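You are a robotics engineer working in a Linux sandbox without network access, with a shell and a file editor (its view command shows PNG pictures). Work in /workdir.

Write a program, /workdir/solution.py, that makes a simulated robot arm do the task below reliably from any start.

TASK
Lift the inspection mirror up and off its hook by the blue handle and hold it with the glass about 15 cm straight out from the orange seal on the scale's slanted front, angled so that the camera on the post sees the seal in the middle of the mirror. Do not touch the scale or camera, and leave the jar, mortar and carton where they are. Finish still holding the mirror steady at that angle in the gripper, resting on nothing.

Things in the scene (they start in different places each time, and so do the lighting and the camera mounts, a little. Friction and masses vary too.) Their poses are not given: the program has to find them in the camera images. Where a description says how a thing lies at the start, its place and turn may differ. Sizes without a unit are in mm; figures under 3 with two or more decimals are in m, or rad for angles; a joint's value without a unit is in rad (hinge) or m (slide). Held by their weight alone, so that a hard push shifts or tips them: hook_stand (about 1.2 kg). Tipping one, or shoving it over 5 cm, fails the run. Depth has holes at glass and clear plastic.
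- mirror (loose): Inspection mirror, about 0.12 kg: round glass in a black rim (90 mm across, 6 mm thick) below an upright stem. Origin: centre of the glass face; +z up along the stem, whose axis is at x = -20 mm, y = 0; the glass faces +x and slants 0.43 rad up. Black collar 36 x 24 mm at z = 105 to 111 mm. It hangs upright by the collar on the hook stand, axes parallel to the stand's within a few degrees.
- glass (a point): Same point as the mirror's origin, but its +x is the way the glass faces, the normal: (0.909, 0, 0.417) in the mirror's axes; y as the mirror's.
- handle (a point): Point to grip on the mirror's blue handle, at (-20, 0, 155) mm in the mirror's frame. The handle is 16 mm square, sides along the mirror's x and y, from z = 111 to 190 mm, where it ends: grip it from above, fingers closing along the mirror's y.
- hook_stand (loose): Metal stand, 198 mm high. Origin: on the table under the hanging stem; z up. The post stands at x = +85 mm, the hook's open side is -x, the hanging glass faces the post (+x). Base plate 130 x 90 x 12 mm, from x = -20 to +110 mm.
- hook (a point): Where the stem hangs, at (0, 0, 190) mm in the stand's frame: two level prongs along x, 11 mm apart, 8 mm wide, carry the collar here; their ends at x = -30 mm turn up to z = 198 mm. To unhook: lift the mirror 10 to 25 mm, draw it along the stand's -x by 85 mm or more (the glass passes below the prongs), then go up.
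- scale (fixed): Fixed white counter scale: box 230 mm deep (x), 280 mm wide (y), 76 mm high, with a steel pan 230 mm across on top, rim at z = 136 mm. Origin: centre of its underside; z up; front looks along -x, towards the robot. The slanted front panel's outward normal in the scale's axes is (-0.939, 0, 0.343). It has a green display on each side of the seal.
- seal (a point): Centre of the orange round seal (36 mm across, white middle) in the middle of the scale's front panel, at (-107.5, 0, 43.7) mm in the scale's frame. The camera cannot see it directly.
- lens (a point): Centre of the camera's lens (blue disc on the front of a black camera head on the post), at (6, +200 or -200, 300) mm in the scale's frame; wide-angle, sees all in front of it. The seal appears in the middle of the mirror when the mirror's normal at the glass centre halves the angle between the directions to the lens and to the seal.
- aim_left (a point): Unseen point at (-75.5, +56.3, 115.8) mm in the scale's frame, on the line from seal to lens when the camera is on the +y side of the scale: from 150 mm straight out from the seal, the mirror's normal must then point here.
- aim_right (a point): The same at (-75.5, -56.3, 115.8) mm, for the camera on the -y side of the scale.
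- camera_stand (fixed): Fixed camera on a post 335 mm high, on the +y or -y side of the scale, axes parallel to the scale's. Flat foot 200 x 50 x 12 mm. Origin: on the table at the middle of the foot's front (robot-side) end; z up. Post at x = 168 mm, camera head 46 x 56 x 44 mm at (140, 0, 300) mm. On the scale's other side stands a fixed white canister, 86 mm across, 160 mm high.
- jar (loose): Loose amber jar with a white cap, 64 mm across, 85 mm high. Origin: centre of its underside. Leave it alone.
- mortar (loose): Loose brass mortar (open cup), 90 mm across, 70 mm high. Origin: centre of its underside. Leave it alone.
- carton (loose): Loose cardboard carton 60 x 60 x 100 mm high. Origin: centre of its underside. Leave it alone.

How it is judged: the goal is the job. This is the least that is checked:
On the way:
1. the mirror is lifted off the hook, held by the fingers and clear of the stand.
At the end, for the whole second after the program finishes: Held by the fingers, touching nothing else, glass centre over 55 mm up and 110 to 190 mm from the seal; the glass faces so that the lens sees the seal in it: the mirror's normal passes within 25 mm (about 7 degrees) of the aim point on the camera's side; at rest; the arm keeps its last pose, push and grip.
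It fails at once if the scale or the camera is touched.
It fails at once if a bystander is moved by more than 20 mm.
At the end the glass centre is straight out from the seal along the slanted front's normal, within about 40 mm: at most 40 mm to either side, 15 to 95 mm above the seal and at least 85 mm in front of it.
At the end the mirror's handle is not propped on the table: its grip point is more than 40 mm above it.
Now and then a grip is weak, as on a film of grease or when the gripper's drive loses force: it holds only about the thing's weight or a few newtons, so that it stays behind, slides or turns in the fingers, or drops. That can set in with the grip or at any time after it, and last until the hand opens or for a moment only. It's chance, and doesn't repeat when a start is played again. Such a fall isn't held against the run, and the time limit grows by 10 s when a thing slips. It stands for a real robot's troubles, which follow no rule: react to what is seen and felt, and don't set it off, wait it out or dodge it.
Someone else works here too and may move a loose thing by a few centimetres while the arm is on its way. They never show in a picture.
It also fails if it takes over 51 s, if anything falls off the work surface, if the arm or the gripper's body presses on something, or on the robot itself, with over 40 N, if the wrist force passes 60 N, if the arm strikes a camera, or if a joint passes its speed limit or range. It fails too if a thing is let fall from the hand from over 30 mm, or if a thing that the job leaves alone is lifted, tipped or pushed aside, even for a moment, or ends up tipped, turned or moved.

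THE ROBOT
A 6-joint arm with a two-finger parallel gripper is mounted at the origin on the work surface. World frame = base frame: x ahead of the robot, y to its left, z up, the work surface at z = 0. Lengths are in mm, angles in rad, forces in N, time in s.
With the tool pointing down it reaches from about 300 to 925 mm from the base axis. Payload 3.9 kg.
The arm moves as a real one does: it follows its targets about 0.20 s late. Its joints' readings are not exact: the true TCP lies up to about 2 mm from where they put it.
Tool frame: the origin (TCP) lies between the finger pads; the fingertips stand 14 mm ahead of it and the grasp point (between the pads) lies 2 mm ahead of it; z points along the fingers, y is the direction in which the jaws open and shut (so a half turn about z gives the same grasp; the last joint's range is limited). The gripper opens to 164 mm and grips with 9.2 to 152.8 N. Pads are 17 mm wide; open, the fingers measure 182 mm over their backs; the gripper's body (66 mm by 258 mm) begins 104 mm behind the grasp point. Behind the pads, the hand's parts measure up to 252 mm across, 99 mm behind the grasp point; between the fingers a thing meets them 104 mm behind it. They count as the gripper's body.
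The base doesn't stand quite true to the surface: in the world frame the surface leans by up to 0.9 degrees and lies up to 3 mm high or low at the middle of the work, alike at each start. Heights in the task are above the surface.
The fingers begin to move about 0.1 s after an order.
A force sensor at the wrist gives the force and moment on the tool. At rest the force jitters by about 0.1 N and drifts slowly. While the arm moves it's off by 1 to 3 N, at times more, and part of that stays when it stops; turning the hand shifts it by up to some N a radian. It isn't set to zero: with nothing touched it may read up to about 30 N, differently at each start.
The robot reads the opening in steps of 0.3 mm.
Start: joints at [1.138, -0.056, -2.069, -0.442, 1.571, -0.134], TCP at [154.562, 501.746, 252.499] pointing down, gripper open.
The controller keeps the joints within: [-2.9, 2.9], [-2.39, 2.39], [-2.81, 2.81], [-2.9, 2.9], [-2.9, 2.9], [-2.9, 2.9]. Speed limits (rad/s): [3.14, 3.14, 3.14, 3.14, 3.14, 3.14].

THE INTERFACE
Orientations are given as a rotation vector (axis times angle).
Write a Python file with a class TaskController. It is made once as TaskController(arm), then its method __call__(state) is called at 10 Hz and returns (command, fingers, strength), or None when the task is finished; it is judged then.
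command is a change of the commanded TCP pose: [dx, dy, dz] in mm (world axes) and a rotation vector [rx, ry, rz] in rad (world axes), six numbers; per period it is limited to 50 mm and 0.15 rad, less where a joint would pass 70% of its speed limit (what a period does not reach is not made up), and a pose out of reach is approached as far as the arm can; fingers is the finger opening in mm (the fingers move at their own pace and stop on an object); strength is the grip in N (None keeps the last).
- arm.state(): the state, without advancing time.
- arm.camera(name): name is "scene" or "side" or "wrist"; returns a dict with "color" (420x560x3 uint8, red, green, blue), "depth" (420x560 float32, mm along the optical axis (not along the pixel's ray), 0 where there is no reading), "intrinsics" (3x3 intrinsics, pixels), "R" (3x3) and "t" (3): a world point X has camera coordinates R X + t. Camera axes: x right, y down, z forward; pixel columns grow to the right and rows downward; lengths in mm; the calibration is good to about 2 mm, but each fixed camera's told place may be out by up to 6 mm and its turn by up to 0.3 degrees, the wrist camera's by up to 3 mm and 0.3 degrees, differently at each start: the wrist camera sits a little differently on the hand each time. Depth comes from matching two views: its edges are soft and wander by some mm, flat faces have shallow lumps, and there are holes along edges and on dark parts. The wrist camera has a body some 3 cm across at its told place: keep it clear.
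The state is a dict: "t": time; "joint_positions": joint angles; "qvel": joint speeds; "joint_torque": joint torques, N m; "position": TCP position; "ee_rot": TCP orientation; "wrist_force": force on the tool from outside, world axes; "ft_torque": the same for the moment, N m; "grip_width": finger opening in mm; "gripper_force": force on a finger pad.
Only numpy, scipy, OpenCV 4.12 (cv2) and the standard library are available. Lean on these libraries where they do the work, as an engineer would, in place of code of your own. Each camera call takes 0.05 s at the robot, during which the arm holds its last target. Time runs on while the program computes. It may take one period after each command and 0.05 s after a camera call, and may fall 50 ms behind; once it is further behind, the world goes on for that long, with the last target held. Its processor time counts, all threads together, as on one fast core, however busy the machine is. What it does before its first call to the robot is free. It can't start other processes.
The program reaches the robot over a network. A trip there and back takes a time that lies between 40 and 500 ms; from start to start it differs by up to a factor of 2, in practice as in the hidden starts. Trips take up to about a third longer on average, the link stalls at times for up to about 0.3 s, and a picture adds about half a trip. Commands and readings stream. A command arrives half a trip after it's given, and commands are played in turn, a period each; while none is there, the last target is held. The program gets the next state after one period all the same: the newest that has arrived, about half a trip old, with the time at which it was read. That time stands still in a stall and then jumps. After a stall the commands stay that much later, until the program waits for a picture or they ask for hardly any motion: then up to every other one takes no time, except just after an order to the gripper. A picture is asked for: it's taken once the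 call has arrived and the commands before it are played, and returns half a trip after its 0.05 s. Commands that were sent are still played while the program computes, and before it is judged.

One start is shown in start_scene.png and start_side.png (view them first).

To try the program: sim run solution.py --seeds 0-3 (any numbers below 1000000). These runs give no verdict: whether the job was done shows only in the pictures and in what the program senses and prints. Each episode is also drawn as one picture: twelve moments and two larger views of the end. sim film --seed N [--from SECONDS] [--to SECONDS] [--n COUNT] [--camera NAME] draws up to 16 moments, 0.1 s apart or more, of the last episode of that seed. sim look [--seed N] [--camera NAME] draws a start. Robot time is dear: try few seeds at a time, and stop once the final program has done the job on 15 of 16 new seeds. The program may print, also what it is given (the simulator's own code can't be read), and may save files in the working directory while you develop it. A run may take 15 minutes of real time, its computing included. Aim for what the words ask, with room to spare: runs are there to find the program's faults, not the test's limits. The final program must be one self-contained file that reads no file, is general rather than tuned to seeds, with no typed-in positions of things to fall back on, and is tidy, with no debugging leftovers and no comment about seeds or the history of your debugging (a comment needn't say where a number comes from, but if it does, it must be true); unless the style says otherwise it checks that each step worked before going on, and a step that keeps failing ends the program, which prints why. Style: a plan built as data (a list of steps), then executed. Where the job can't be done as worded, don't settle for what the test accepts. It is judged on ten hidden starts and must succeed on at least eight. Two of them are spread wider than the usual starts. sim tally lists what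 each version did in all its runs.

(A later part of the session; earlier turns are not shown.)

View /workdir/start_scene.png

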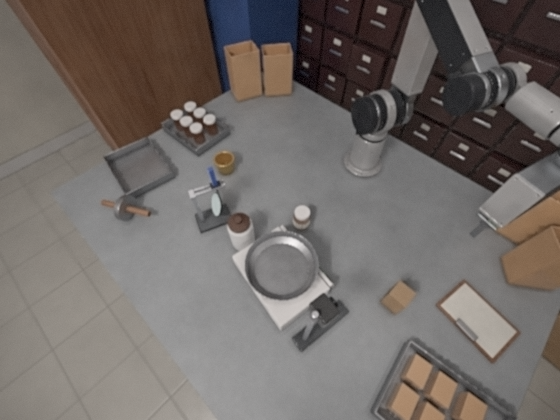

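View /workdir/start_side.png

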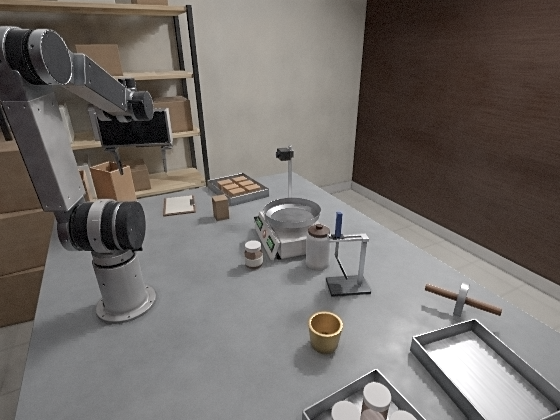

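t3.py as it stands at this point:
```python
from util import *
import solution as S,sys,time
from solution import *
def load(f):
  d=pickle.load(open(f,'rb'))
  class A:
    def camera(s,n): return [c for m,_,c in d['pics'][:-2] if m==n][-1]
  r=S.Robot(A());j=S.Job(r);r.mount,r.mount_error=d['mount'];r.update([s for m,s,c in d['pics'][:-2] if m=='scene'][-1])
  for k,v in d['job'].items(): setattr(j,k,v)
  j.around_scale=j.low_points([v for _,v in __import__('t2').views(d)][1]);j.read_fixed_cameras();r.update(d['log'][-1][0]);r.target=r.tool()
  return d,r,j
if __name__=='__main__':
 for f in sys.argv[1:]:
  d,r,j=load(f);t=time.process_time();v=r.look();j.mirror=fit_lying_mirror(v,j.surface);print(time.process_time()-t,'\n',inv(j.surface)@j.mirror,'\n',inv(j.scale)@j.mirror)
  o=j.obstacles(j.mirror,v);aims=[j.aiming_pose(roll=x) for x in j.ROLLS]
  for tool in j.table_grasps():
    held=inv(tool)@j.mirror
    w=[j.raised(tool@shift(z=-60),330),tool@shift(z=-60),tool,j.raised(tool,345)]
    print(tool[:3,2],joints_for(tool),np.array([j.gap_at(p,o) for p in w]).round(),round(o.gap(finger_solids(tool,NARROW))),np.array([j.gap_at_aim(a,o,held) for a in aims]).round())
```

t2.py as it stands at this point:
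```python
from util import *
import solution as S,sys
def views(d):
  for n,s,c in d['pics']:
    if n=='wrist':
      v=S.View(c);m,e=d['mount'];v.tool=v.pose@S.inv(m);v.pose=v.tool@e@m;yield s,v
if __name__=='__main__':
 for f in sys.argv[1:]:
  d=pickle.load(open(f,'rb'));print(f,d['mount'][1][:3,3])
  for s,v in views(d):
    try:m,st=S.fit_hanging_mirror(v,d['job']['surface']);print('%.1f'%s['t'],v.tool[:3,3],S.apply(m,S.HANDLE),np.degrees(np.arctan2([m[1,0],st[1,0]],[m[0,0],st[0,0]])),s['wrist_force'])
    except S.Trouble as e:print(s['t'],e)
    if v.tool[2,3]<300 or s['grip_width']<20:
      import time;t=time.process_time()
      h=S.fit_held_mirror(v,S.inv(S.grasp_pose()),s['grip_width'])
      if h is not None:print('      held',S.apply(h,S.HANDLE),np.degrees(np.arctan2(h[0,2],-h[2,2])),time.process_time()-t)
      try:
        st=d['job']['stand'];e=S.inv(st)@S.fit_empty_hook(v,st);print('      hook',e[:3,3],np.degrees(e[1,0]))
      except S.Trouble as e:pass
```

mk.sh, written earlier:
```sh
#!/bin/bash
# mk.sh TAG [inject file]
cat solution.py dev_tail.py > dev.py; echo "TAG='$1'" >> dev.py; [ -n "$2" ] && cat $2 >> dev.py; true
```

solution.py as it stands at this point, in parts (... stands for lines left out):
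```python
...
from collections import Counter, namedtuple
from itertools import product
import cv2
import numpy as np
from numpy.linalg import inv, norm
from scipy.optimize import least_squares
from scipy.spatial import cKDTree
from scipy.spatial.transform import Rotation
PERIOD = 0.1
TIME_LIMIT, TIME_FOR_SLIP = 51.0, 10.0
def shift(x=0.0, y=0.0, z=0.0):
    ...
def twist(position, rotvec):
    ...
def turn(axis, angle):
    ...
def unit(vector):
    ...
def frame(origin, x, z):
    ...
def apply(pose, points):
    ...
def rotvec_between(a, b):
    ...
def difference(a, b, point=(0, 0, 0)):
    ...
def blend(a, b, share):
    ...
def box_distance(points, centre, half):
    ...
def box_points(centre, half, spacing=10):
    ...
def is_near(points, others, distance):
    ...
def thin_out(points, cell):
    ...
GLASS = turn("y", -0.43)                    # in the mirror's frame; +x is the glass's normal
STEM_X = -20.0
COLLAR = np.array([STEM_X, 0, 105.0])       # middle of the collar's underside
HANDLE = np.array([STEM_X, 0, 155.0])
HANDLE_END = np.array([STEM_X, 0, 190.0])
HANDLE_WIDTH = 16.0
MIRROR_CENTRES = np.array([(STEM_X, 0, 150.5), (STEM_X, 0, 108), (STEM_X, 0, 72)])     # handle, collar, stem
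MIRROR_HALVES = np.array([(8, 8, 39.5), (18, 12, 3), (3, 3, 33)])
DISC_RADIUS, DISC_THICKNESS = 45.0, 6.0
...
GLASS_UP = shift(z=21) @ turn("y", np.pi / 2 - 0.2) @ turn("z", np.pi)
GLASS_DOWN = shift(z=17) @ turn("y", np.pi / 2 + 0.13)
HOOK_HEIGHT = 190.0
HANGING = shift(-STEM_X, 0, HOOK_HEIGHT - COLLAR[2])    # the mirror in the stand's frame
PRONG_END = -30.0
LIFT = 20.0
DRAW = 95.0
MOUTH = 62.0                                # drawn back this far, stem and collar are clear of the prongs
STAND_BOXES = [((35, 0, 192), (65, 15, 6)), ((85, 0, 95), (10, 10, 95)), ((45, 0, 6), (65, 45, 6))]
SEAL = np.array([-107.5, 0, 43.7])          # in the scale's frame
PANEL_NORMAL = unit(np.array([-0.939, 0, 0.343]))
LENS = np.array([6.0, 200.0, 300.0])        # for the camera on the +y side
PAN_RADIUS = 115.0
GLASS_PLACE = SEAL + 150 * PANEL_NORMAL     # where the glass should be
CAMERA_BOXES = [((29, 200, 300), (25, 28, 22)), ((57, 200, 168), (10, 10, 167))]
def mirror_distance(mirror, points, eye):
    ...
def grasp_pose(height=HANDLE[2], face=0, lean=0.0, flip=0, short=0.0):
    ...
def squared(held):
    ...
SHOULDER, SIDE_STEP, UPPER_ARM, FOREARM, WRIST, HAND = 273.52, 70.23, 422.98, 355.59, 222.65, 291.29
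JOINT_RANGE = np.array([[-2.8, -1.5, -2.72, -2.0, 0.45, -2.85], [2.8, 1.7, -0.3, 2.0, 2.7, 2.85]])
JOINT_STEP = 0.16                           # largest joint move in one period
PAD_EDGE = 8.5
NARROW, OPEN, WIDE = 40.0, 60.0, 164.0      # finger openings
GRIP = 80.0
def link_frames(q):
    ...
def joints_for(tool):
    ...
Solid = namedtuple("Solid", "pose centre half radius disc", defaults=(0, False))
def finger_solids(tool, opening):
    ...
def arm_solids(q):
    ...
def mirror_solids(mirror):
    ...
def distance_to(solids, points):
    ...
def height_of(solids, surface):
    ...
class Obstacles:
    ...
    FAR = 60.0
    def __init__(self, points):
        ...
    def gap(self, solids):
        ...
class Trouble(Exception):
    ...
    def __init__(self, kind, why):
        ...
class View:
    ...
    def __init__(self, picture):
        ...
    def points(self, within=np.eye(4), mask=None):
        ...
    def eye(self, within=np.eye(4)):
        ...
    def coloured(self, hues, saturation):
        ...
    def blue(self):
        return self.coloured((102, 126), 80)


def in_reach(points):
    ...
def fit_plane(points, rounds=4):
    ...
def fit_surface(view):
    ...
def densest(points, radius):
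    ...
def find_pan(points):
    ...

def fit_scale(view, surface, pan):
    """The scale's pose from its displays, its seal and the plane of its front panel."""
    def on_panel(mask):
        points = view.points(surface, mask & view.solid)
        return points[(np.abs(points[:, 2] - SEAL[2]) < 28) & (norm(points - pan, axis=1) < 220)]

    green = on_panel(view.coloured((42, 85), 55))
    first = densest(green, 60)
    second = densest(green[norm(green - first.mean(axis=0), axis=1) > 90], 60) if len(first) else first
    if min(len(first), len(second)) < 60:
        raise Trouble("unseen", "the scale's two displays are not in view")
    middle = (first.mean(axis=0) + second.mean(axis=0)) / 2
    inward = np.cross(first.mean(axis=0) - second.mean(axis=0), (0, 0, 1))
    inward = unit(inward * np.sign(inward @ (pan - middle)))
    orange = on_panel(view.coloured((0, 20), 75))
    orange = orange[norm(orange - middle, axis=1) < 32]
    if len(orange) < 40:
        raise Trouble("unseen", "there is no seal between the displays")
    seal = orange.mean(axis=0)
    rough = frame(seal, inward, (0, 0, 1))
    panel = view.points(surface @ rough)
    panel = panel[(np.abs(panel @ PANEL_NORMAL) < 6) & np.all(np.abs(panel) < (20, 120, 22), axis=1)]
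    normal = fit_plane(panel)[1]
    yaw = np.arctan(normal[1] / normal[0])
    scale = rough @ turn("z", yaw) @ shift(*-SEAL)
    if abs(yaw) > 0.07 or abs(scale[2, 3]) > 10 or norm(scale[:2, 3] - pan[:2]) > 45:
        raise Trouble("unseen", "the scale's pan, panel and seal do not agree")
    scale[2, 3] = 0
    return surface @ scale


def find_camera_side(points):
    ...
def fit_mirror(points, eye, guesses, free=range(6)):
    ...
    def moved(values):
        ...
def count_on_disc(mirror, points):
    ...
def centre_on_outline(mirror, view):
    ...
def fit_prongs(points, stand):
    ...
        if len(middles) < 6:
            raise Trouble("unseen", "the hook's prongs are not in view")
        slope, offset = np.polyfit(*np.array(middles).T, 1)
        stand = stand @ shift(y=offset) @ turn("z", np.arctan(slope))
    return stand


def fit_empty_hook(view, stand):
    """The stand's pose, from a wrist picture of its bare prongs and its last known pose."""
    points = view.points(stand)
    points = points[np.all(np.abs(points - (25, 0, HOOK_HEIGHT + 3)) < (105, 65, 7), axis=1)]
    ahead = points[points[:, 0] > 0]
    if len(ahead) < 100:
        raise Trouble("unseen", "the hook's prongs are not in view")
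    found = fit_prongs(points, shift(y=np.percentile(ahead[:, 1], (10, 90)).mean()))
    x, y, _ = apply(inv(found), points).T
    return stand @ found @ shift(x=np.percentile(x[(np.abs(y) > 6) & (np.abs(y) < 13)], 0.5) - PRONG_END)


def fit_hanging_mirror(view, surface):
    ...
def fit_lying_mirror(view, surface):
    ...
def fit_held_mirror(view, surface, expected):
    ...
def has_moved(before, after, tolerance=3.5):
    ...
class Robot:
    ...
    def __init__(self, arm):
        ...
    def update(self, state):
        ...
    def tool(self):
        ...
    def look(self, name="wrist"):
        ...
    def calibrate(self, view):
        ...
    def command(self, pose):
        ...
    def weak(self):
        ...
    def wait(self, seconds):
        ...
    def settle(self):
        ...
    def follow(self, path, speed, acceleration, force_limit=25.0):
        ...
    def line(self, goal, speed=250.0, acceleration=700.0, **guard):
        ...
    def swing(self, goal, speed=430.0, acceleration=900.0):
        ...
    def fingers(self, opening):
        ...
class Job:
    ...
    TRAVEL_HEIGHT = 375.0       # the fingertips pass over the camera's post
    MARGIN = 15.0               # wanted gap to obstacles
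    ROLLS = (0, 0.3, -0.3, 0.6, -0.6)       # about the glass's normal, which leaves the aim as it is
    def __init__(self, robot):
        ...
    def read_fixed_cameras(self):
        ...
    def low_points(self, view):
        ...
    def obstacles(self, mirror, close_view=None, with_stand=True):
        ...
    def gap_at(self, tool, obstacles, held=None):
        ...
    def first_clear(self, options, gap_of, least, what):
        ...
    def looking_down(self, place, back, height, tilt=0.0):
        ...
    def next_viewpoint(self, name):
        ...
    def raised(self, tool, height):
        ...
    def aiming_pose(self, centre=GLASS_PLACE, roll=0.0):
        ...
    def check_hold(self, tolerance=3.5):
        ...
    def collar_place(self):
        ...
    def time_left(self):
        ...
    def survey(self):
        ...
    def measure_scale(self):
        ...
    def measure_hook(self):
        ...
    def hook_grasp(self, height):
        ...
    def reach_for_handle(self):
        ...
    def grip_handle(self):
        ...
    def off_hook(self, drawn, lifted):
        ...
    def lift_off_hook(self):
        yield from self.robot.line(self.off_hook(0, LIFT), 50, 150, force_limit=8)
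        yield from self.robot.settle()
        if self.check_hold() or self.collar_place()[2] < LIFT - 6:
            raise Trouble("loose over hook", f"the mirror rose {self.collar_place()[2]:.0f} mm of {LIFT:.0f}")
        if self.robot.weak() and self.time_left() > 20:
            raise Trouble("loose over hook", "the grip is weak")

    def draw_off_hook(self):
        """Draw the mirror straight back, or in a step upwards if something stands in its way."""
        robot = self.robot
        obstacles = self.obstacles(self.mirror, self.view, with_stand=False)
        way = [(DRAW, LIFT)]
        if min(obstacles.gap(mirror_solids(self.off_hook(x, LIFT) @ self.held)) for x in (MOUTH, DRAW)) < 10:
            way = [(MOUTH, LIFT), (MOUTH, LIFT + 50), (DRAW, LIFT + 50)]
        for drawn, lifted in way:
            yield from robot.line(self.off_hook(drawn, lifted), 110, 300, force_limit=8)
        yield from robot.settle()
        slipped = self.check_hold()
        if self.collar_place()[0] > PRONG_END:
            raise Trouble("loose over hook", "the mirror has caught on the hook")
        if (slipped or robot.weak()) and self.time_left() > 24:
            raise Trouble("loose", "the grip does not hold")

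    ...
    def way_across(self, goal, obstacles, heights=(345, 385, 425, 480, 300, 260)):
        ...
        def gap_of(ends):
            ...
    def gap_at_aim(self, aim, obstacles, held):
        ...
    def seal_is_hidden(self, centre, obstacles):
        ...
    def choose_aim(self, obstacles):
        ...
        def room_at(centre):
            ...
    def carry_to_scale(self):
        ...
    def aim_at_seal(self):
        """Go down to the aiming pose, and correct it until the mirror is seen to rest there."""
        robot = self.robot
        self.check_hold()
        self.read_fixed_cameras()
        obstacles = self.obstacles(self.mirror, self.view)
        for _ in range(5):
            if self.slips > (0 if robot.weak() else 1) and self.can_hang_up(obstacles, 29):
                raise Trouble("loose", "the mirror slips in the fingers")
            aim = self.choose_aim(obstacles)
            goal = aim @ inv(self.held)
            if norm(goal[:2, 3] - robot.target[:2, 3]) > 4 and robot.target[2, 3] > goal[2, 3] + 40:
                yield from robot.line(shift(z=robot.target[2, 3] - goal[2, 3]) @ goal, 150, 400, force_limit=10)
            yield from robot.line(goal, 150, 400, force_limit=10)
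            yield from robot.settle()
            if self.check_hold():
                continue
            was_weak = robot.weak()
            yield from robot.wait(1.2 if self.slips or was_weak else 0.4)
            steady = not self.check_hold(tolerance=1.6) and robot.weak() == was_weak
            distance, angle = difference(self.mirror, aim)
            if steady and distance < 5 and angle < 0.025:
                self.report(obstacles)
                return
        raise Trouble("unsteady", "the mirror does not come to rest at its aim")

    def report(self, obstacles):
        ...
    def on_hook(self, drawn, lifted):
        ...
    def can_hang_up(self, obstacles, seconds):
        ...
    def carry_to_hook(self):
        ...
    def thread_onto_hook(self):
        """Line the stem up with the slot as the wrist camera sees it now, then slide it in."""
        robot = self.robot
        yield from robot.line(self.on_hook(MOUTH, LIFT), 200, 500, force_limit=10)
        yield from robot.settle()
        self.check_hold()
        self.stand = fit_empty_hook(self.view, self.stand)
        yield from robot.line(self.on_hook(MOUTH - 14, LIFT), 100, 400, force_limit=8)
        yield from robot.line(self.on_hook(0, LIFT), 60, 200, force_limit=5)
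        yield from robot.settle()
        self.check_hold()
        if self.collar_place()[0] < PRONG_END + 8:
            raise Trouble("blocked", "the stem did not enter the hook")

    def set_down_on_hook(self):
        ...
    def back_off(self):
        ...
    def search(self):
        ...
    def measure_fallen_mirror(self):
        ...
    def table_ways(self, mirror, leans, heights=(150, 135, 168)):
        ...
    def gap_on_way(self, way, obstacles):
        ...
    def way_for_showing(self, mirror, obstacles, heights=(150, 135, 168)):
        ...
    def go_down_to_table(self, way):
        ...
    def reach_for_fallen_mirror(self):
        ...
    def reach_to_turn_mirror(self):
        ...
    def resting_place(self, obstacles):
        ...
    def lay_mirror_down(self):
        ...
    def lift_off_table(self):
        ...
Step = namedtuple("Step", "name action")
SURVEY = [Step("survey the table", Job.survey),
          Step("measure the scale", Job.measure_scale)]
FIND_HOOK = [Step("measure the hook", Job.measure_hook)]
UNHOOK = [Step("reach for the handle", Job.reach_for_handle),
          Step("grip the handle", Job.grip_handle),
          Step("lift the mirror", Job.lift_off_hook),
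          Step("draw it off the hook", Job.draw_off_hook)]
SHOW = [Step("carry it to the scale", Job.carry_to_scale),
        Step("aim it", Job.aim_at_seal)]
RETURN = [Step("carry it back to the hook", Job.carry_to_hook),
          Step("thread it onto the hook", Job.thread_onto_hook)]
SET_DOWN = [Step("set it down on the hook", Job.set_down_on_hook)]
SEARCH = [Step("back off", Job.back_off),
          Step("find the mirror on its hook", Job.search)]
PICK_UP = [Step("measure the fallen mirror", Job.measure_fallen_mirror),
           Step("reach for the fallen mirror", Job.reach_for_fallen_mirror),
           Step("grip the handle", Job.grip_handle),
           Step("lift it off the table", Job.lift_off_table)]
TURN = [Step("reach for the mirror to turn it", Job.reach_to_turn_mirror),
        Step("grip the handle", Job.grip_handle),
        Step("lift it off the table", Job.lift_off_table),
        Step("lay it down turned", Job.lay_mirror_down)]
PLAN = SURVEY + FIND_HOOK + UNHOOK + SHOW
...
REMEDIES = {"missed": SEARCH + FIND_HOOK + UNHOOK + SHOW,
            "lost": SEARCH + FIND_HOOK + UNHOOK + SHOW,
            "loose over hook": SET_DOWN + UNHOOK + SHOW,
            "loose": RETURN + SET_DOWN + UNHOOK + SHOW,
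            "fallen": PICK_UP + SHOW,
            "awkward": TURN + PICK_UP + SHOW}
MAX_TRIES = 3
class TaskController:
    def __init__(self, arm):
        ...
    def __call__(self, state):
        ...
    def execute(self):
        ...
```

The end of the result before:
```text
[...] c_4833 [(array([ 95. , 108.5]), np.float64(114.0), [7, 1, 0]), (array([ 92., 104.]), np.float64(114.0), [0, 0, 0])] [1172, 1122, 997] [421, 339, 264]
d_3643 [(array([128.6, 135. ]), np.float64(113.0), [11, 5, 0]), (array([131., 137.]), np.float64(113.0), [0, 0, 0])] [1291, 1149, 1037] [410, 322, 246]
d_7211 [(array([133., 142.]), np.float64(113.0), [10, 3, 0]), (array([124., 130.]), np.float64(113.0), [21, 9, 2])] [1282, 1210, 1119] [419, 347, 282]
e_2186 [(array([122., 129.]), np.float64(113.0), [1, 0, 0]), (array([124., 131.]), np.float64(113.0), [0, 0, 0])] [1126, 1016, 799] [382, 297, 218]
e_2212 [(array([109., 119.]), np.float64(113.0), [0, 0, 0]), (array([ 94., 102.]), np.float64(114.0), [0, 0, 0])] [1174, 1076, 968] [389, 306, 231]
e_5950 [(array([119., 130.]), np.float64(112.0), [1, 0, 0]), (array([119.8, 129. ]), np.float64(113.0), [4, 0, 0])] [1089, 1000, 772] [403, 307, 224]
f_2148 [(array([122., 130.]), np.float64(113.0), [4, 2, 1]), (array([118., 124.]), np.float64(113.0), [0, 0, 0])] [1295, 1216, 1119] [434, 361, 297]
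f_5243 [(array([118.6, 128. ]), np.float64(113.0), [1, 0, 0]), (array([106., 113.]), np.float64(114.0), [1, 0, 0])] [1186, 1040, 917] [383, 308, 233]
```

```bash
cd /workdir; sed -i 's/(102, 126), 80/(102, 126), 65/; s/(42, 85), 55/(42, 85), 40/; s/(0, 20), 75/(0, 20), 55/; s/force_limit=10/force_limit=12/g; s/force_limit=8/force_limit=10/g; s/force_limit=5/force_limit=7/g' solution.py; cat solution.py; awk 'length>120' solution.py; python3 -m pyflakes solution.py
```

```text
"""Take the inspection mirror off its hook and show the scale's seal to the camera on the post.

The job is the list of steps PLAN at the end of this file. Every step checks its own result and
raises Trouble if it is wrong; REMEDIES says which list of steps is run then.
Lengths are in mm, angles in rad, poses are 4x4 matrices in the base frame unless said otherwise.
"""
from collections import Counter, namedtuple
from itertools import product

import cv2
import numpy as np
from numpy.linalg import inv, norm
from scipy.optimize import least_squares
from scipy.spatial import cKDTree
from scipy.spatial.transform import Rotation

PERIOD = 0.1
TIME_LIMIT, TIME_FOR_SLIP = 51.0, 10.0


# ---------------------------------------------------------------- geometry

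def shift(x=0.0, y=0.0, z=0.0):
    pose = np.eye(4)
    pose[:3, 3] = x, y, z
    return pose


def twist(position, rotvec):
    pose = shift(*position)
    pose[:3, :3] = cv2.Rodrigues(np.array(rotvec, float))[0]
    return pose


def turn(axis, angle):
    return twist((0, 0, 0), angle * np.eye(3)["xyz".index(axis)])


def unit(vector):
    return vector / norm(vector)


def frame(origin, x, z):
    """Pose with the given z axis and its x axis as near as possible to the given one."""
    z = unit(np.asarray(z, float))
    y = unit(np.cross(z, x))
    pose = shift(*origin)
    pose[:3, :3] = np.c_[np.cross(y, z), y, z]
    return pose


def apply(pose, points):
    return np.asarray(points) @ pose[:3, :3].T + pose[:3, 3]


def rotvec_between(a, b):
    return Rotation.from_matrix(b[:3, :3] @ a[:3, :3].T).as_rotvec()


def difference(a, b, point=(0, 0, 0)):
    """How far a point of a body moves, and how far the body turns, from pose a to pose b."""
    return norm(apply(a, point) - apply(b, point)), norm(rotvec_between(a, b))


def blend(a, b, share):
    pose = twist((0, 0, 0), share * rotvec_between(a, b)) @ a
    pose[:3, 3] = a[:3, 3] + share * (b[:3, 3] - a[:3, 3])
    return pose


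def box_distance(points, centre, half):
    over = np.abs(points - centre) - half
    return norm(np.maximum(over, 0), axis=-1) + np.minimum(over.max(axis=-1), 0)


def box_points(centre, half, spacing=10):
    axes = [np.linspace(c - h, c + h, int(2 * h / spacing) + 2) for c, h in zip(centre, half)]
    return np.stack(np.meshgrid(*axes), -1).reshape(-1, 3)


def is_near(points, others, distance):
    return cKDTree(others).query(points, distance_upper_bound=distance)[0] < distance


def thin_out(points, cell):
    """One point for each occupied cell of a cubic grid."""
    keys = np.floor(points / cell).astype(np.int64) @ (1 << 40, 1 << 20, 1)
    return points[np.unique(keys, return_index=True)[1]]


# ---------------------------------------------------------------- the things

GLASS = turn("y", -0.43)                    # in the mirror's frame; +x is the glass's normal
STEM_X = -20.0
COLLAR = np.array([STEM_X, 0, 105.0])       # middle of the collar's underside
HANDLE = np.array([STEM_X, 0, 155.0])
HANDLE_END = np.array([STEM_X, 0, 190.0])
HANDLE_WIDTH = 16.0
MIRROR_CENTRES = np.array([(STEM_X, 0, 150.5), (STEM_X, 0, 108), (STEM_X, 0, 72)])     # handle, collar, stem
MIRROR_HALVES = np.array([(8, 8, 39.5), (18, 12, 3), (3, 3, 33)])
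DISC_RADIUS, DISC_THICKNESS = 45.0, 6.0
# The mirror just above its two resting poses on the table, with the handle along +x.
GLASS_UP = shift(z=21) @ turn("y", np.pi / 2 - 0.2) @ turn("z", np.pi)
GLASS_DOWN = shift(z=17) @ turn("y", np.pi / 2 + 0.13)

HOOK_HEIGHT = 190.0
HANGING = shift(-STEM_X, 0, HOOK_HEIGHT - COLLAR[2])    # the mirror in the stand's frame
PRONG_END = -30.0
LIFT = 20.0
DRAW = 95.0
MOUTH = 62.0                                # drawn back this far, stem and collar are clear of the prongs
STAND_BOXES = [((35, 0, 192), (65, 15, 6)), ((85, 0, 95), (10, 10, 95)), ((45, 0, 6), (65, 45, 6))]

SEAL = np.array([-107.5, 0, 43.7])          # in the scale's frame
PANEL_NORMAL = unit(np.array([-0.939, 0, 0.343]))
LENS = np.array([6.0, 200.0, 300.0])        # for the camera on the +y side
PAN_RADIUS = 115.0
GLASS_PLACE = SEAL + 150 * PANEL_NORMAL     # where the glass should be
CAMERA_BOXES = [((29, 200, 300), (25, 28, 22)), ((57, 200, 168), (10, 10, 167))]


def mirror_distance(mirror, points, eye):
    """Distance of points from those faces of the mirror that are turned towards the eye."""
    back = inv(mirror)
    points, eye = apply(back, points), apply(back, eye)
    axes = np.eye(3)[:, None]
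    centres = MIRROR_CENTRES + axes * MIRROR_HALVES * np.sign(eye - MIRROR_CENTRES)
    over = np.abs(points - centres.reshape(-1, 1, 3)) - (MIRROR_HALVES * (1 - axes)).reshape(-1, 1, 3)
    over = np.maximum(over, 0)
    faces = np.sqrt(np.einsum("fpi,fpi->fp", over, over).min(axis=0))
    ahead, across, along = (points @ GLASS[:3, :3]).T
    ahead = ahead + DISC_THICKNESS * (eye @ GLASS[:3, 0] < 0)
    return np.minimum(faces, np.hypot(ahead, np.maximum(np.hypot(across, along) - DISC_RADIUS, 0)))


def grasp_pose(height=HANDLE[2], face=0, lean=0.0, flip=0, short=0.0):
    """The tool in the mirror's frame, on the handle and leaning towards one of the handle's four faces.

    Unless flipped, the wrist camera is on that face's side too. Short keeps the fingertips back.
    """
    return (shift(STEM_X, 0, height) @ turn("z", face * np.pi / 2) @ turn("y", lean) @ turn("x", np.pi)
            @ turn("z", flip * np.pi) @ shift(z=-2 - short))


def squared(held):
    """The mirror's pose in the tool's frame once the pads have centred the handle and lie flat on it."""
    axis = held[:3, np.abs(held[1, :2]).argmax()]
    held = twist((0, 0, 0), np.cross(axis, (0, np.sign(axis[1]), 0))) @ held
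    return shift(y=-apply(held, HANDLE)[1]) @ held


# ---------------------------------------------------------------- the robot

# Link lengths, fitted to the arm's own joint and TCP readings.
SHOULDER, SIDE_STEP, UPPER_ARM, FOREARM, WRIST, HAND = 273.52, 70.23, 422.98, 355.59, 222.65, 291.29
JOINT_RANGE = np.array([[-2.8, -1.5, -2.72, -2.0, 0.45, -2.85], [2.8, 1.7, -0.3, 2.0, 2.7, 2.85]])
JOINT_STEP = 0.16                           # largest joint move in one period
PAD_EDGE = 8.5
NARROW, OPEN, WIDE = 40.0, 60.0, 164.0      # finger openings
GRIP = 80.0


def link_frames(q):
    """Frames at the elbow, the two wrist joints and the TCP."""
    elbow = (turn("z", q[0]) @ shift(0, SIDE_STEP, SHOULDER) @ turn("y", q[1]) @ shift(z=UPPER_ARM)
             @ turn("y", -q[2]))
    wrist = elbow @ shift(z=FOREARM) @ turn("y", q[3] - np.pi / 2)
    hand = wrist @ shift(x=WRIST) @ turn("x", q[4] - np.pi / 2)
    return elbow, wrist, hand, hand @ turn("z", -q[5]) @ turn("x", np.pi) @ shift(z=HAND)


def joints_for(tool):
    """Elbow-up joint angles for a tool pose, or None if it is outside the working range."""
    x, y, z = apply(tool, (0, 0, -HAND))
    if np.hypot(x, y) < 2 * SIDE_STEP:
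        return None
    q1 = np.arctan2(y, x) - np.arcsin(SIDE_STEP / np.hypot(x, y))
    pitch, roll, spin = Rotation.from_matrix((turn("z", -q1) @ tool @ turn("x", np.pi))[:3, :3]).as_euler("YXZ")
    out = x * np.cos(q1) + y * np.sin(q1) - WRIST * np.cos(pitch)
    up = z - SHOULDER + WRIST * np.sin(pitch)
    cosine = (out ** 2 + up ** 2 - UPPER_ARM ** 2 - FOREARM ** 2) / (2 * UPPER_ARM * FOREARM)
    if abs(cosine) > 1:
        return None
    q3 = -np.arccos(cosine)
    q2 = np.arctan2(out, up) + np.arctan2(FOREARM * np.sin(q3), UPPER_ARM + FOREARM * cosine)
    q = np.array([q1, q2, q3, pitch + np.pi / 2 - q2 + q3, roll + np.pi / 2, -spin])
    return q if np.all((q >= JOINT_RANGE[0]) & (q <= JOINT_RANGE[1])) else None


# A part of the robot or of the mirror: a box, or a disc across its x axis, grown by a radius.
Solid = namedtuple("Solid", "pose centre half radius disc", defaults=(0, False))


def finger_solids(tool, opening):
    return [Solid(tool, (0, side * (opening / 2 + reach), middle), (PAD_EDGE, reach, half))
            for side in (1, -1) for reach, middle, half in ((5, -13, 27), (11, -70, 30))]


def arm_solids(q):
    elbow, wrist, _, tool = link_frames(q)
    return [Solid(tool, (0, 0, -145), (33, 129, 48)),
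            Solid(tool, (82, 0, -221), (0, 0, 0), 28),
            Solid(tool, (0, 0, -265), (0, 0, 35), 52),
            Solid(wrist, (WRIST / 2, 0, 0), (WRIST / 2, 0, 0), 60),
            Solid(elbow, (0, 0, FOREARM / 2), (0, 50, FOREARM / 2), 60)]


def mirror_solids(mirror):
    return [Solid(mirror @ GLASS, (-DISC_THICKNESS / 2, 0, 0), (DISC_THICKNESS / 2, DISC_RADIUS, DISC_RADIUS), disc=True),
            Solid(mirror, (STEM_X, 0, 115), (0, 0, 70), 10)]


def distance_to(solids, points):
    """Distance of each point from the nearest of the solids."""
    nearest = np.full(len(points), np.inf)
    for solid in solids:
        local = apply(inv(solid.pose), points)
        if solid.disc:
            local[:, 1], local[:, 2] = np.hypot(local[:, 1], local[:, 2]), 0
        nearest = np.minimum(nearest, box_distance(local, solid.centre, solid.half) - solid.radius)
    return nearest


def height_of(solids, surface):
    """Height of the solids' lowest point above the work surface."""
    poses = [inv(surface) @ s.pose for s in solids]
    return min(apply(p, s.centre)[2] - np.abs(p[2, :3]) @ s.half - s.radius for p, s in zip(poses, solids))


class Obstacles:
    """Points on everything that must not be touched."""

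    FAR = 60.0

    def __init__(self, points):
        self.points = points
        self.tree = cKDTree(points)

    def gap(self, solids):
        """Distance between the solids and the nearest obstacle, up to FAR."""
        gap = self.FAR
        for solid in solids:
            near = self.tree.query_ball_point(apply(solid.pose, solid.centre), norm(solid.half) + solid.radius + gap)
            if near:
                gap = min(gap, distance_to([solid], self.points[near]).min())
        return gap


# ---------------------------------------------------------------- seeing

class Trouble(Exception):
    """A step did not work. The kind selects the remedy."""

    def __init__(self, kind, why):
        super().__init__(why)
        self.kind = kind


class View:
    """One picture as rays and points in the camera's frame, with their colours."""

    def __init__(self, picture):
        depth, k = picture["depth"], np.asarray(picture["intrinsics"])
        rows, columns = np.indices(depth.shape).reshape(2, -1)
        self.rays = np.c_[(columns - k[0, 2]) / k[0, 0], (rows - k[1, 2]) / k[1, 1], np.ones(rows.size)]
        self.depth = depth.ravel()
        self.hsv = cv2.cvtColor(picture["color"], cv2.COLOR_RGB2HSV).reshape(-1, 3)
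        jump = cv2.morphologyEx(depth, cv2.MORPH_GRADIENT, np.ones((3, 3), np.uint8))
        self.solid = (jump < 0.022 * depth).ravel()      # false in holes and where depth smears over an edge
        world_to_camera = shift(*picture["t"])
        world_to_camera[:3, :3] = picture["R"]
        self.pose = inv(world_to_camera)
        self.tool = None                                 # for the wrist camera: where the tool was

    def points(self, within=np.eye(4), mask=None):
        """The points of the masked pixels, in a given frame."""
        mask = self.solid if mask is None else mask & (self.depth > 0)
        return apply(inv(within) @ self.pose, self.rays[mask] * self.depth[mask, None])

    def eye(self, within=np.eye(4)):
        return apply(inv(within), self.pose[:3, 3])

    def coloured(self, hues, saturation):
        hue, sat, value = self.hsv.T
        return (hue >= hues[0]) & (hue <= hues[1]) & (sat >= saturation) & (value >= 20)

    def blue(self):
        return self.coloured((102, 126), 65)


def in_reach(points):
    radius = np.hypot(points[:, 0], points[:, 1])
    return points[(radius > 200) & (radius < 1000) & (points[:, 0] > 50)]


def fit_plane(points, rounds=4):
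    """Centre and normal of the plane through most of the points."""
    for _ in range(rounds):
        centre = points.mean(axis=0)
        normal = np.linalg.eigh(np.cov(points.T))[1][:, 0]
        off = (points - centre) @ normal
        points = points[np.abs(off) <= 2.2 * off.std()]
    return centre, normal


def fit_surface(view):
    """Frame of the work surface, as near as possible to the base frame."""
    points = in_reach(view.points()[::23])
    points = points[np.abs(points[:, 2]) < 25]
    if len(points) < 200:
        raise Trouble("unseen", "the work surface is not in view")
    centre, normal = fit_plane(points, rounds=6)
    return frame((0, 0, centre @ normal / normal[2]), (1, 0, 0), normal * np.sign(normal[2]))


def densest(points, radius):
    """The largest group of points that lie within a radius of one of them."""
    if len(points) == 0:
        return points
    seeds = points[::len(points) // 200 + 1]
    near = norm(points - seeds[:, None], axis=2) < radius
    return points[near[near.sum(axis=1).argmax()]]


def find_pan(points):
    """Centre of the scale's pan: the place where a disc of its size is best filled at its height."""
    cell, size = 8, 256
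    points = points[(points[:, 2] > 85) & (points[:, 2] < 145)]
    grid = np.zeros((size, size), np.float32)
    grid[tuple((points[:, :2] // cell).astype(int).T + size // 2)] = 1
    reach = int(1.3 * PAN_RADIUS / cell)
    radius = cell * np.hypot(*np.mgrid[-reach:reach + 1, -reach:reach + 1])
    inside = radius < PAN_RADIUS
    ring = (radius > 1.1 * PAN_RADIUS) & (radius < 1.3 * PAN_RADIUS)
    score = cv2.filter2D(grid, -1, (inside / inside.sum() - ring / ring.sum()).astype(np.float32))
    if score.max() < 0.4:
        raise Trouble("unseen", "the scale's pan is not in view")
    return np.r_[(np.array(np.unravel_index(score.argmax(), score.shape)) - size // 2 + 0.5) * cell, 0]


def fit_scale(view, surface, pan):
    """The scale's pose from its displays, its seal and the plane of its front panel."""
    def on_panel(mask):
        points = view.points(surface, mask & view.solid)
        return points[(np.abs(points[:, 2] - SEAL[2]) < 28) & (norm(points - pan, axis=1) < 220)]

    green = on_panel(view.coloured((42, 85), 40))
    first = densest(green, 60)
    second = densest(green[norm(green - first.mean(axis=0), axis=1) > 90], 60) if len(first) else first
    if min(len(first), len(second)) < 60:
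        raise Trouble("unseen", "the scale's two displays are not in view")
    middle = (first.mean(axis=0) + second.mean(axis=0)) / 2
    inward = np.cross(first.mean(axis=0) - second.mean(axis=0), (0, 0, 1))
    inward = unit(inward * np.sign(inward @ (pan - middle)))
    orange = on_panel(view.coloured((0, 20), 55))
    orange = orange[norm(orange - middle, axis=1) < 32]
    if len(orange) < 40:
        raise Trouble("unseen", "there is no seal between the displays")
    seal = orange.mean(axis=0)
    rough = frame(seal, inward, (0, 0, 1))
    panel = view.points(surface @ rough)
    panel = panel[(np.abs(panel @ PANEL_NORMAL) < 6) & np.all(np.abs(panel) < (20, 120, 22), axis=1)]
    normal = fit_plane(panel)[1]
    yaw = np.arctan(normal[1] / normal[0])
< truncated lines 365-897 >
...elf.first_clear([self.aiming_pose(centre, roll) for roll in self.ROLLS],
                                lambda aim: self.gap_at_aim(aim, obstacles, self.held), 5, "for the arm at the scale")

    def carry_to_scale(self):
        robot = self.robot
        self.read_fixed_cameras()
        obstacles = self.obstacles(self.mirror)
        start, end = self.way_across(self.choose_aim(obstacles) @ inv(self.held), obstacles)
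        yield from robot.line(start, 250, 600)
        if robot.weak() and self.can_hang_up(obstacles, 27):
            raise Trouble("loose", "the grip is weak")
        yield from robot.swing(end, 350, 600)
        yield from robot.settle()

    def aim_at_seal(self):
        """Go down to the aiming pose, and correct it until the mirror is seen to rest there."""
        robot = self.robot
        self.check_hold()
        self.read_fixed_cameras()
        obstacles = self.obstacles(self.mirror, self.view)
        for _ in range(5):
            if self.slips > (0 if robot.weak() else 1) and self.can_hang_up(obstacles, 29):
                raise Trouble("loose", "the mirror slips in the fingers")
            aim = self.choose_aim(obstacles)
            goal = aim @ inv(self.held)
            if norm(goal[:2, 3] - robot.target[:2, 3]) > 4 and robot.target[2, 3] > goal[2, 3] + 40:
                yield from robot.line(shift(z=robot.target[2, 3] - goal[2, 3]) @ goal, 150, 400, force_limit=12)
            yield from robot.line(goal, 150, 400, force_limit=12)
            yield from robot.settle()
            if self.check_hold():
                continue
            was_weak = robot.weak()
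            yield from robot.wait(1.2 if self.slips or was_weak else 0.4)
            steady = not self.check_hold(tolerance=1.6) and robot.weak() == was_weak
            distance, angle = difference(self.mirror, aim)
            if steady and distance < 5 and angle < 0.025:
                self.report(obstacles)
                return
        raise Trouble("unsteady", "the mirror does not come to rest at its aim")

    def report(self, obstacles):
        centre = (inv(self.scale) @ self.mirror)[:3, 3]
        print(f"holding the glass {norm(centre - SEAL):.0f} mm from the seal, "
              f"{norm(np.cross(centre - SEAL, PANEL_NORMAL)):.0f} mm off the line straight out from it, "
              f"{obstacles.gap(mirror_solids(self.mirror)):.0f} mm or more from other things")
        if self.seal_is_hidden(centre, obstacles):
            print("but a thing that must be left alone stands between the mirror and the seal")

    # ---- hanging it up for a new grip

    def on_hook(self, drawn, lifted):
        """The tool pose that holds the mirror upright, drawn back and lifted from its place on the hook."""
        return self.stand @ shift(-drawn, 0, lifted) @ HANGING @ inv(self.held)

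    def can_hang_up(self, obstacles, seconds):
        return self.time_left() > seconds and self.gap_at(self.on_hook(DRAW, LIFT + 50), obstacles, self.held) > 0

    def carry_to_hook(self):
        robot = self.robot
        self.check_hold()
        if norm(self.collar_place()[:2] + (DRAW, 0)) > 60:
            start, end = self.way_across(self.on_hook(DRAW, LIFT), self.obstacles(self.mirror))
            yield from robot.line(start, 250, 600)
            yield from robot.swing(end, 350, 600)
            yield from robot.settle()
            self.check_hold()
        self.stand = fit_empty_hook(self.view, self.stand)
        if self.collar_place()[2] > LIFT + 60:
            yield from robot.line(self.on_hook(DRAW - 10, LIFT + 50), 200, 500, force_limit=12)

    def thread_onto_hook(self):
        """Line the stem up with the slot as the wrist camera sees it now, then slide it in."""
        robot = self.robot
        yield from robot.line(self.on_hook(MOUTH, LIFT), 200, 500, force_limit=12)
        yield from robot.settle()
        self.check_hold()
        self.stand = fit_empty_hook(self.view, self.stand)
        yield from robot.line(self.on_hook(MOUTH - 14, LIFT), 100, 400, force_limit=10)
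        yield from robot.line(self.on_hook(0, LIFT), 60, 200, force_limit=7)
        yield from robot.settle()
        self.check_hold()
        if self.collar_place()[0] < PRONG_END + 8:
            raise Trouble("blocked", "the stem did not enter the hook")

    def set_down_on_hook(self):
        robot = self.robot
        for _ in range(3):
            x, _, z = self.collar_place()
            if abs(x) < 7 and z < 4 and self.mirror[2, 2] > 0.98:
                self.mirror = self.stand @ shift(x=x) @ HANGING
                yield from robot.fingers(OPEN)
                return
            goal = self.on_hook(0, 1.0 if abs(x) < 7 else max(z, 1.0))
            sideways = self.stand[:3, 1] @ (robot.target[:3, 3] - goal[:3, 3])
            yield from robot.line(shift(*sideways * self.stand[:3, 1]) @ goal, 70, 250)
            yield from robot.settle()
            self.check_hold()
        raise Trouble("blocked", "the collar does not come to rest on the prongs")

    # ---- finding it again and picking it off the table

    def back_off(self):
        """Open the empty hand and take it straight back and up."""
        robot = self.robot
        self.handle = apply(inv(self.surface), robot.target[:3, 3])
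        yield from robot.fingers(OPEN)
        if self.handle[2] < self.TRAVEL_HEIGHT - 60:
            yield from robot.line(robot.target @ shift(z=-60))
            yield from robot.line(self.raised(robot.target, self.TRAVEL_HEIGHT - 30), 350, 900)

    def search(self):
        """Look for the handle with all cameras, from above the place where it was last."""
        self.robot.opening = WIDE
        viewpoint = self.looking_down(self.handle, 20, self.TRAVEL_HEIGHT + 20)
        yield from self.robot.swing(viewpoint @ self.next_viewpoint("search"))
        yield from self.robot.settle()
        view = self.robot.look()
        blue = np.r_[self.read_fixed_cameras(), in_reach(view.points(self.surface, view.blue() & view.solid))]
        lens = apply(inv(self.surface) @ self.scale, LENS * (1, self.side, 1))
        handle = densest(blue[(blue[:, 2] > 4) & (blue[:, 2] < 290) & (norm(blue - lens, axis=1) > 50)], 45)
        if len(handle) < 20:
            raise Trouble("unseen", "the blue handle is not in view")
        self.handle = np.median(handle, axis=0)
        if self.handle[2] < HOOK_HEIGHT:
            self.has_slipped = True
            raise Trouble("fallen", "it has fallen")

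    def measure_fallen_mirror(self):
        viewpoint = self.looking_down(self.handle, 15, self.TRAVEL_HEIGHT + 20)
        yield from self.robot.swing(viewpoint @ self.next_viewpoint("fallen"))
        yield from self.robot.settle()
        self.view = self.robot.look()
        self.mirror = fit_lying_mirror(self.view, self.surface)

    def table_ways(self, mirror, leans, heights=(150, 135, 168)):
        """Ways down to grasps of a lying mirror, the best first, that keep the fingertips off the table."""
        faces = [face for face in (0, 2, 1, 3) if (mirror @ turn("z", face * np.pi / 2))[2, 0] > 0.4]
        for flip, lean, face, height in product((0, 1), leans, faces, heights):
            for short in range(0, 13, 3):
                tool = mirror @ grasp_pose(height, face, lean, flip, short)
                if joints_for(tool) is None:
                    break
                if height_of(finger_solids(tool, NARROW), self.surface) > 4:
                    near = tool @ shift(z=-40)
                    yield [self.raised(near, 300), self.raised(near, 170), near, tool @ shift(z=-12), tool]
                    break

    def gap_on_way(self, way, obstacles):
        gap = np.inf
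        for tool in way[::-1] + [self.raised(way[-1], 260)]:
            gap = min(gap, self.gap_at(tool, obstacles), obstacles.gap(finger_solids(tool, NARROW)) + 5)
            if gap < 0:
                break
        return gap

    def way_for_showing(self, mirror, obstacles, heights=(150, 135, 168)):
        """A way to a grasp of the lying mirror with which it can be brought straight to its aim, or None."""
        for way in self.table_ways(mirror, (0.45, 0.3, 0.6, 0.75, 0.9), heights):
            held = inv(way[-1]) @ mirror
            if self.gap_on_way(way, obstacles) > 10 and any(
                    self.gap_at_aim(self.aiming_pose(roll=roll), obstacles, held) > 10 for roll in self.ROLLS):
                return way
        return None

    def go_down_to_table(self, way):
        robot = self.robot
        over, _, near, close, grasp = way
        robot.opening = NARROW
        higher = self.raised(over, self.TRAVEL_HEIGHT)
        yield from robot.swing(over if joints_for(higher) is None else higher)
        yield from robot.line(near, 400, 1000, force_limit=15)
        yield from robot.line(close, 150, force_limit=12)
        yield from robot.line(grasp, 30, force_limit=10)
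        yield from robot.settle()

    def reach_for_fallen_mirror(self):
        way = self.way_for_showing(self.mirror, self.obstacles(self.mirror, self.view))
        if way is None:
            raise Trouble("awkward", "no grasp of it as it lies lets the arm reach the aiming pose")
        yield from self.go_down_to_table(way)

    def reach_to_turn_mirror(self):
        obstacles = self.obstacles(self.mirror, self.view)
        ways = self.table_ways(self.mirror, (1.4, 1.6, 1.2, 1.8, 1.0, 2.0, 0.8, 2.2, 2.4), (135, 150, 168))
        yield from self.go_down_to_table(
            self.first_clear(ways, lambda way: self.gap_on_way(way, obstacles), 6, "to pick the mirror up"))

    def resting_place(self, obstacles):
        """A free place nearby in which the held mirror can be laid down and then taken up for showing."""
        lying = GLASS_UP if self.mirror[2, 0] > 0 else GLASS_DOWN
        places = [self.surface @ turn("z", bearing) @ shift(x=radius) @ turn("z", heading) @ shift(x=-150) @ lying
                  for bearing, radius, heading in product(np.arange(-1.0, 0.9, 0.2), (400, 470, 540),
                                                          (-1.9, -1.57, -1.2, -0.8, 0.8, 1.2, 1.57, 1.9))]
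        places.sort(key=lambda place: np.dot(difference(place, self.mirror, HANDLE), (1, 150)))
        for place in places:
            tool = place @ inv(self.held)
            if (joints_for(tool) is not None and obstacles.gap(mirror_solids(place)) > 35
                    and self.gap_on_way([tool @ shift(z=-60), tool], obstacles) > self.MARGIN
                    and self.way_for_showing(place, obstacles, heights=(150,)) is not None):
                return place
        raise Trouble("stuck", "there is no free place to lay the mirror down")

    def lay_mirror_down(self):
        robot = self.robot
        obstacles = self.obstacles(self.mirror)
        place = self.resting_place(obstacles)
        start, end = self.way_across(place @ inv(self.held), obstacles, (100, 170, 250, 320, 400))
        yield from robot.line(start)
        yield from robot.swing(end, 350, 600)
        yield from robot.line(shift(z=15) @ place @ inv(self.held), force_limit=12)
        yield from robot.settle()
        self.check_hold()
        yield from robot.line(place @ inv(self.held), 40, 300, force_limit=10)
        yield from robot.settle()
        yield from robot.fingers(NARROW)
        self.handle = apply(inv(self.surface) @ place, COLLAR)
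        yield from robot.line(self.raised(robot.target @ shift(z=-40), 260), 400, 1000)

    def lift_off_table(self):
        robot = self.robot
        yield from robot.line(shift(z=22) @ self.gripped_at, 80, 250, force_limit=15)
        yield from robot.settle()
        if self.check_hold() or robot.weak():
            yield from robot.line(self.gripped_at, 50, 250, force_limit=10)
            yield from robot.settle()
            raise Trouble("missed", "the grip does not hold the mirror")


# ---------------------------------------------------------------- the plan

Step = namedtuple("Step", "name action")

SURVEY = [Step("survey the table", Job.survey),
          Step("measure the scale", Job.measure_scale)]
FIND_HOOK = [Step("measure the hook", Job.measure_hook)]
UNHOOK = [Step("reach for the handle", Job.reach_for_handle),
          Step("grip the handle", Job.grip_handle),
          Step("lift the mirror", Job.lift_off_hook),
          Step("draw it off the hook", Job.draw_off_hook)]
SHOW = [Step("carry it to the scale", Job.carry_to_scale),
        Step("aim it", Job.aim_at_seal)]
RETURN = [Step("carry it back to the hook", Job.carry_to_hook),
          Step("thread it onto the hook", Job.thread_onto_hook)]
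SET_DOWN = [Step("set it down on the hook", Job.set_down_on_hook)]
SEARCH = [Step("back off", Job.back_off),
          Step("find the mirror on its hook", Job.search)]
PICK_UP = [Step("measure the fallen mirror", Job.measure_fallen_mirror),
           Step("reach for the fallen mirror", Job.reach_for_fallen_mirror),
           Step("grip the handle", Job.grip_handle),
           Step("lift it off the table", Job.lift_off_table)]
TURN = [Step("reach for the mirror to turn it", Job.reach_to_turn_mirror),
        Step("grip the handle", Job.grip_handle),
        Step("lift it off the table", Job.lift_off_table),
        Step("lay it down turned", Job.lay_mirror_down)]

PLAN = SURVEY + FIND_HOOK + UNHOOK + SHOW

# What is left to do after each kind of trouble. After any other kind the step is tried again.
REMEDIES = {"missed": SEARCH + FIND_HOOK + UNHOOK + SHOW,
            "lost": SEARCH + FIND_HOOK + UNHOOK + SHOW,
            "loose over hook": SET_DOWN + UNHOOK + SHOW,
            "loose": RETURN + SET_DOWN + UNHOOK + SHOW,
            "fallen": PICK_UP + SHOW,
            "awkward": TURN + PICK_UP + SHOW}
MAX_TRIES = 3


class TaskController:
    def __init__(self, arm):
        self.robot = Robot(arm)
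        self.job = Job(self.robot)
        self.commands = self.execute()

    def __call__(self, state):
        self.robot.update(state)
        motion = next(self.commands, None)
        return None if motion is None else (motion, self.robot.opening, GRIP)

    def execute(self):
        steps, failures, pause = PLAN, Counter(), 0.0
        while steps:
            step = steps[0]
            print(f"{self.robot.state['t']:5.1f} s  {step.name}")
            try:
                yield from self.robot.wait(pause)
                yield from step.action(self.job)
                steps, pause = steps[1:], 0.0
            except Trouble as trouble:
                print(f"could not {step.name}: {trouble}")
                failures[step.name] += 1
                if failures[step.name] >= MAX_TRIES:
                    print(f"giving up: this step has failed {MAX_TRIES} times")
                    return
                steps, pause = (REMEDIES[trouble.kind], 0.0) if trouble.kind in REMEDIES else (steps, 0.4)
    return [Solid(mirror @ GLASS, (-DISC_THICKNESS / 2, 0, 0), (DISC_THICKNESS / 2, DISC_RADIUS, DISC_RADIUS), disc=True),
```

```bash
cd /workdir; python3 - <<'E'
s=open('solution.py').read()
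a="""    return [Solid(mirror @ GLASS, (-DISC_THICKNESS / 2, 0, 0), (DISC_THICKNESS / 2, DISC_RADIUS, DISC_RADIUS), disc=True),
"""
assert a in s
s=s.replace(a,"""    half = DISC_THICKNESS / 2
    return [Solid(mirror @ GLASS, (-half, 0, 0), (half, DISC_RADIUS, DISC_RADIUS), disc=True),
""")
open('solution.py','w').write(s)
E
sed 's/aim_at_seal/draw_off_hook/' inj_rehang.py > inj2.py
./mk.sh h inj2.py; sed -i 's/for x in (MOUTH, DRAW)) < 10:/for x in (MOUTH, DRAW)) < 100:/' dev.py; sim run dev.py --seeds 18; ./mk.sh h inj_rehang.py; sim run dev.py --seeds 19
```

```text
seed 18: ran (35.63 s, 0.29 s of it while the program computed)
  peaks (forces smoothed over 0.04 s; joint_speed as a share of its limit): {'wrist_N': 4.02, 'joint_speed': 0.3}
  printed:
      0.0 s  survey the table
      1.0 s  measure the scale
      3.8 s  measure the hook
      5.8 s  reach for the handle
      8.4 s  grip the handle
      9.2 s  lift the mirror
     10.5 s  draw it off the hook
    could not draw it off the hook: INJECTED
     13.8 s  carry it back to the hook
         hook moved [ 0.9 -0.9  0. ] -0.1
     13.8 s  thread it onto the hook
         hook moved [-0.   0.1  0. ] 0.1
     17.4 s  set it down on the hook
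     19.2 s  reach for the handle
     21.6 s  grip the handle
     22.4 s  lift the mirror
     23.6 s  draw it off the hook
     26.9 s  carry it to the scale
     30.6 s  aim it
    holding the glass 150 mm from the seal, 0 mm off the line straight out from it, 60 mm or more from other things
    /workdir/data/run_h_5148.pkl side 1 t 33.8833
seed 18 drawn, picture: /workdir/pics/film_31_18.png
1 run
seed 19: ran (43.7 s, 0.51 s of it while the program computed)
  peaks (forces smoothed over 0.04 s; joint_speed as a share of its limit): {'wrist_N': 3.97, 'joint_speed': 0.29}
  printed:
      0.0 s  survey the table
      1.2 s  measure the scale
      3.7 s  measure the hook
      5.7 s  reach for the handle
      8.4 s  grip the handle
      9.3 s  lift the mirror
     10.6 s  draw it off the hook
     12.5 s  carry it to the scale
     16.4 s  aim it
    holding the glass 150 mm from the seal, 1 mm off the line straight out from it, 60 mm or more from other things
    could not aim it: INJECTED
     18.9 s  carry it back to the hook
         hook moved [-49.7  -0.9  -0. ] 0.1
     23.4 s  thread it onto the hook
         hook moved [50.6 -0.4  0. ] -0.1
     27.5 s  set it down on the hook
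     29.5 s  reach for the handle
     31.9 s  grip the handle
     32.8 s  lift the mirror
     34.0 s  draw it off the hook
     35.9 s  carry it to the scale
     39.4 s  aim it
    holding the glass 150 mm from the seal, 0 mm off the line straight out from it, 60 mm or more from other things
    /workdir/data/run_h_3855.pkl side 1 t 41.9167
seed 19 drawn, picture: /workdir/pics/film_32_19.png
1 run
```

```bash
cd /workdir; python3 - <<'E'
s=open('solution.py').read()
def rep(a,b,n=1):
    global s
    assert s.count(a)==n,(s.count(a),a)
    s=s.replace(a,b)
rep("def fit_empty_hook(view, stand):","def fit_empty_hook(view, stand, mirror):")
rep("from a wrist picture of its bare prongs and its last known pose.","from its last known pose and a wrist picture of its prongs beside the held mirror.")
rep("""    ahead = points[points[:, 0] > 0]
""","""    points = points[distance_to(mirror_solids(inv(stand) @ mirror), points) > 10]
    ahead = points[points[:, 0] > 0]
""")
rep("fit_empty_hook(self.view, self.stand)","fit_empty_hook(self.view, self.stand, self.mirror)",2)
open('solution.py','w').write(s)
E
cat > t10.py <<'E'
from t3 import *
from t2 import views
for f in ('h_3855','h_5148','c_3045','c_4833'):
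  d=pickle.load(open(f'data/run_{f}.pkl','rb'));j=d['job']
  for s,v in views(d):
    c=apply(inv(j['stand']),v.tool[:3,3])
    if s['grip_width']<20 and -130<c[0]<-40 and abs(c[1])<20:
      h=fit_held_mirror(v,j['surface'],inv(grasp_pose()));e=inv(j['stand'])@fit_empty_hook(v,j['stand'],v.tool@h);print(f,c.round(),e[:2,3],np.degrees(e[1,0]).round(1))
E
python3 t10.py; awk 'length>120' solution.py; sim run solution.py --seeds 100-107 | grep -v -e ' s  [a-z]' -e 'printed' | cat
```

```text
h_3855 [-96.  -2. 262.] [ 0.323 -2.019] 1.1
h_3855 [-95.  -2. 344.] [ 1.215 -1.598] 0.9
h_3855 [-112.   -3.  263.] [-0.384 -2.107] 0.9
h_3855 [-95.  -2. 262.] [ 0.158 -1.87 ] 1.0
h_5148 [-96.   1. 312.] [-0.202 -0.62 ] -0.3
h_5148 [-96.   1. 312.] [-0.334 -0.529] -0.4
h_5148 [-62.   0. 263.] [-0.32  -0.385] -0.4
h_5148 [-95.  -0. 312.] [ 0.181 -0.507] -0.4
c_3045 [-90.  -1. 262.] [ 0.838 -1.156] 0.4
seed 100: ran (21.63 s)
  peaks (forces smoothed over 0.04 s; joint_speed as a share of its limit): {'wrist_N': 3.93, 'joint_speed': 0.26}
    holding the glass 150 mm from the seal, 0 mm off the line straight out from it, 60 mm or more from other things
seed 101: ran (19.88 s)
  peaks (forces smoothed over 0.04 s; joint_speed as a share of its limit): {'wrist_N': 2.49, 'joint_speed': 0.29}
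    holding the glass 150 mm from the seal, 0 mm off the line straight out from it, 60 mm or more from other things
seed 102: ran (22.47 s, 0.13 s of it while the program computed)
  peaks (forces smoothed over 0.04 s; joint_speed as a share of its limit): {'wrist_N': 3.18, 'joint_speed': 0.35}
    holding the glass 153 mm from the seal, 32 mm off the line straight out from it, 16 mm or more from other things
seed 103: ran (19.92 s)
  peaks (forces smoothed over 0.04 s; joint_speed as a share of its limit): {'wrist_N': 2.51, 'joint_speed': 0.29}
    holding the glass 150 mm from the seal, 0 mm off the line straight out from it, 60 mm or more from other things
seed 104: ran (22.25 s)
  peaks (forces smoothed over 0.04 s; joint_speed as a share of its limit): {'wrist_N': 2.32, 'joint_speed': 0.28}
    holding the glass 150 mm from the seal, 0 mm off the line straight out from it, 60 mm or more from other things
seed 105: ran (22.13 s)
  peaks (forces smoothed over 0.04 s; joint_speed as a share of its limit): {'wrist_N': 2.44, 'joint_speed': 0.26}
    holding the glass 150 mm from the seal, 0 mm off the line straight out from it, 60 mm or more from other things
seed 106: ran (21.18 s)
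  peaks (forces smoothed over 0.04 s; joint_speed as a share of its limit): {'wrist_N': 2.7, 'joint_speed': 0.3}
    holding the glass 150 mm from the seal, 0 mm off the line straight out from it, 60 mm or more from other things
seed 107: ran (19.29 s)
  peaks (forces smoothed over 0.04 s; joint_speed as a share of its limit): {'wrist_N': 2.06, 'joint_speed': 0.26}
    holding the glass 150 mm from the seal, 0 mm off the line straight out from it, 60 mm or more from other things
seed 100 drawn, picture: /workdir/pics/film_40_100.png
seed 101 drawn, picture: /workdir/pics/film_40_101.png
seed 102 drawn, picture: /workdir/pics/film_40_102.png
seed 103 drawn, picture: /workdir/pics/film_40_103.png
seed 104 drawn, picture: /workdir/pics/film_40_104.png
seed 105 drawn, picture: /workdir/pics/film_40_105.png
seed 106 drawn, picture: /workdir/pics/film_40_106.png
seed 107 drawn, picture: /workdir/pics/film_40_107.png
8 run
Traceback (most recent call last):
  File "/workdir/t10.py", line 8, in <module>
    h=fit_held_mirror(v,j['surface'],inv(grasp_pose()));e=inv(j['stand'])@fit_empty_hook(v,j['stand'],v.tool@h);print(f,c.round(),e[:2,3],np.degrees(e[1,0]).round(1))
                                                                          ~~~~~~~~~~~~~~^^^^^^^^^^^^^^^^^^^^^^^
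  File "/workdir/solution.py", line 446, in fit_empty_hook
    raise Trouble("unseen", "the hook's prongs are not in view")
solution.Trouble: the hook's prongs are not in view
```

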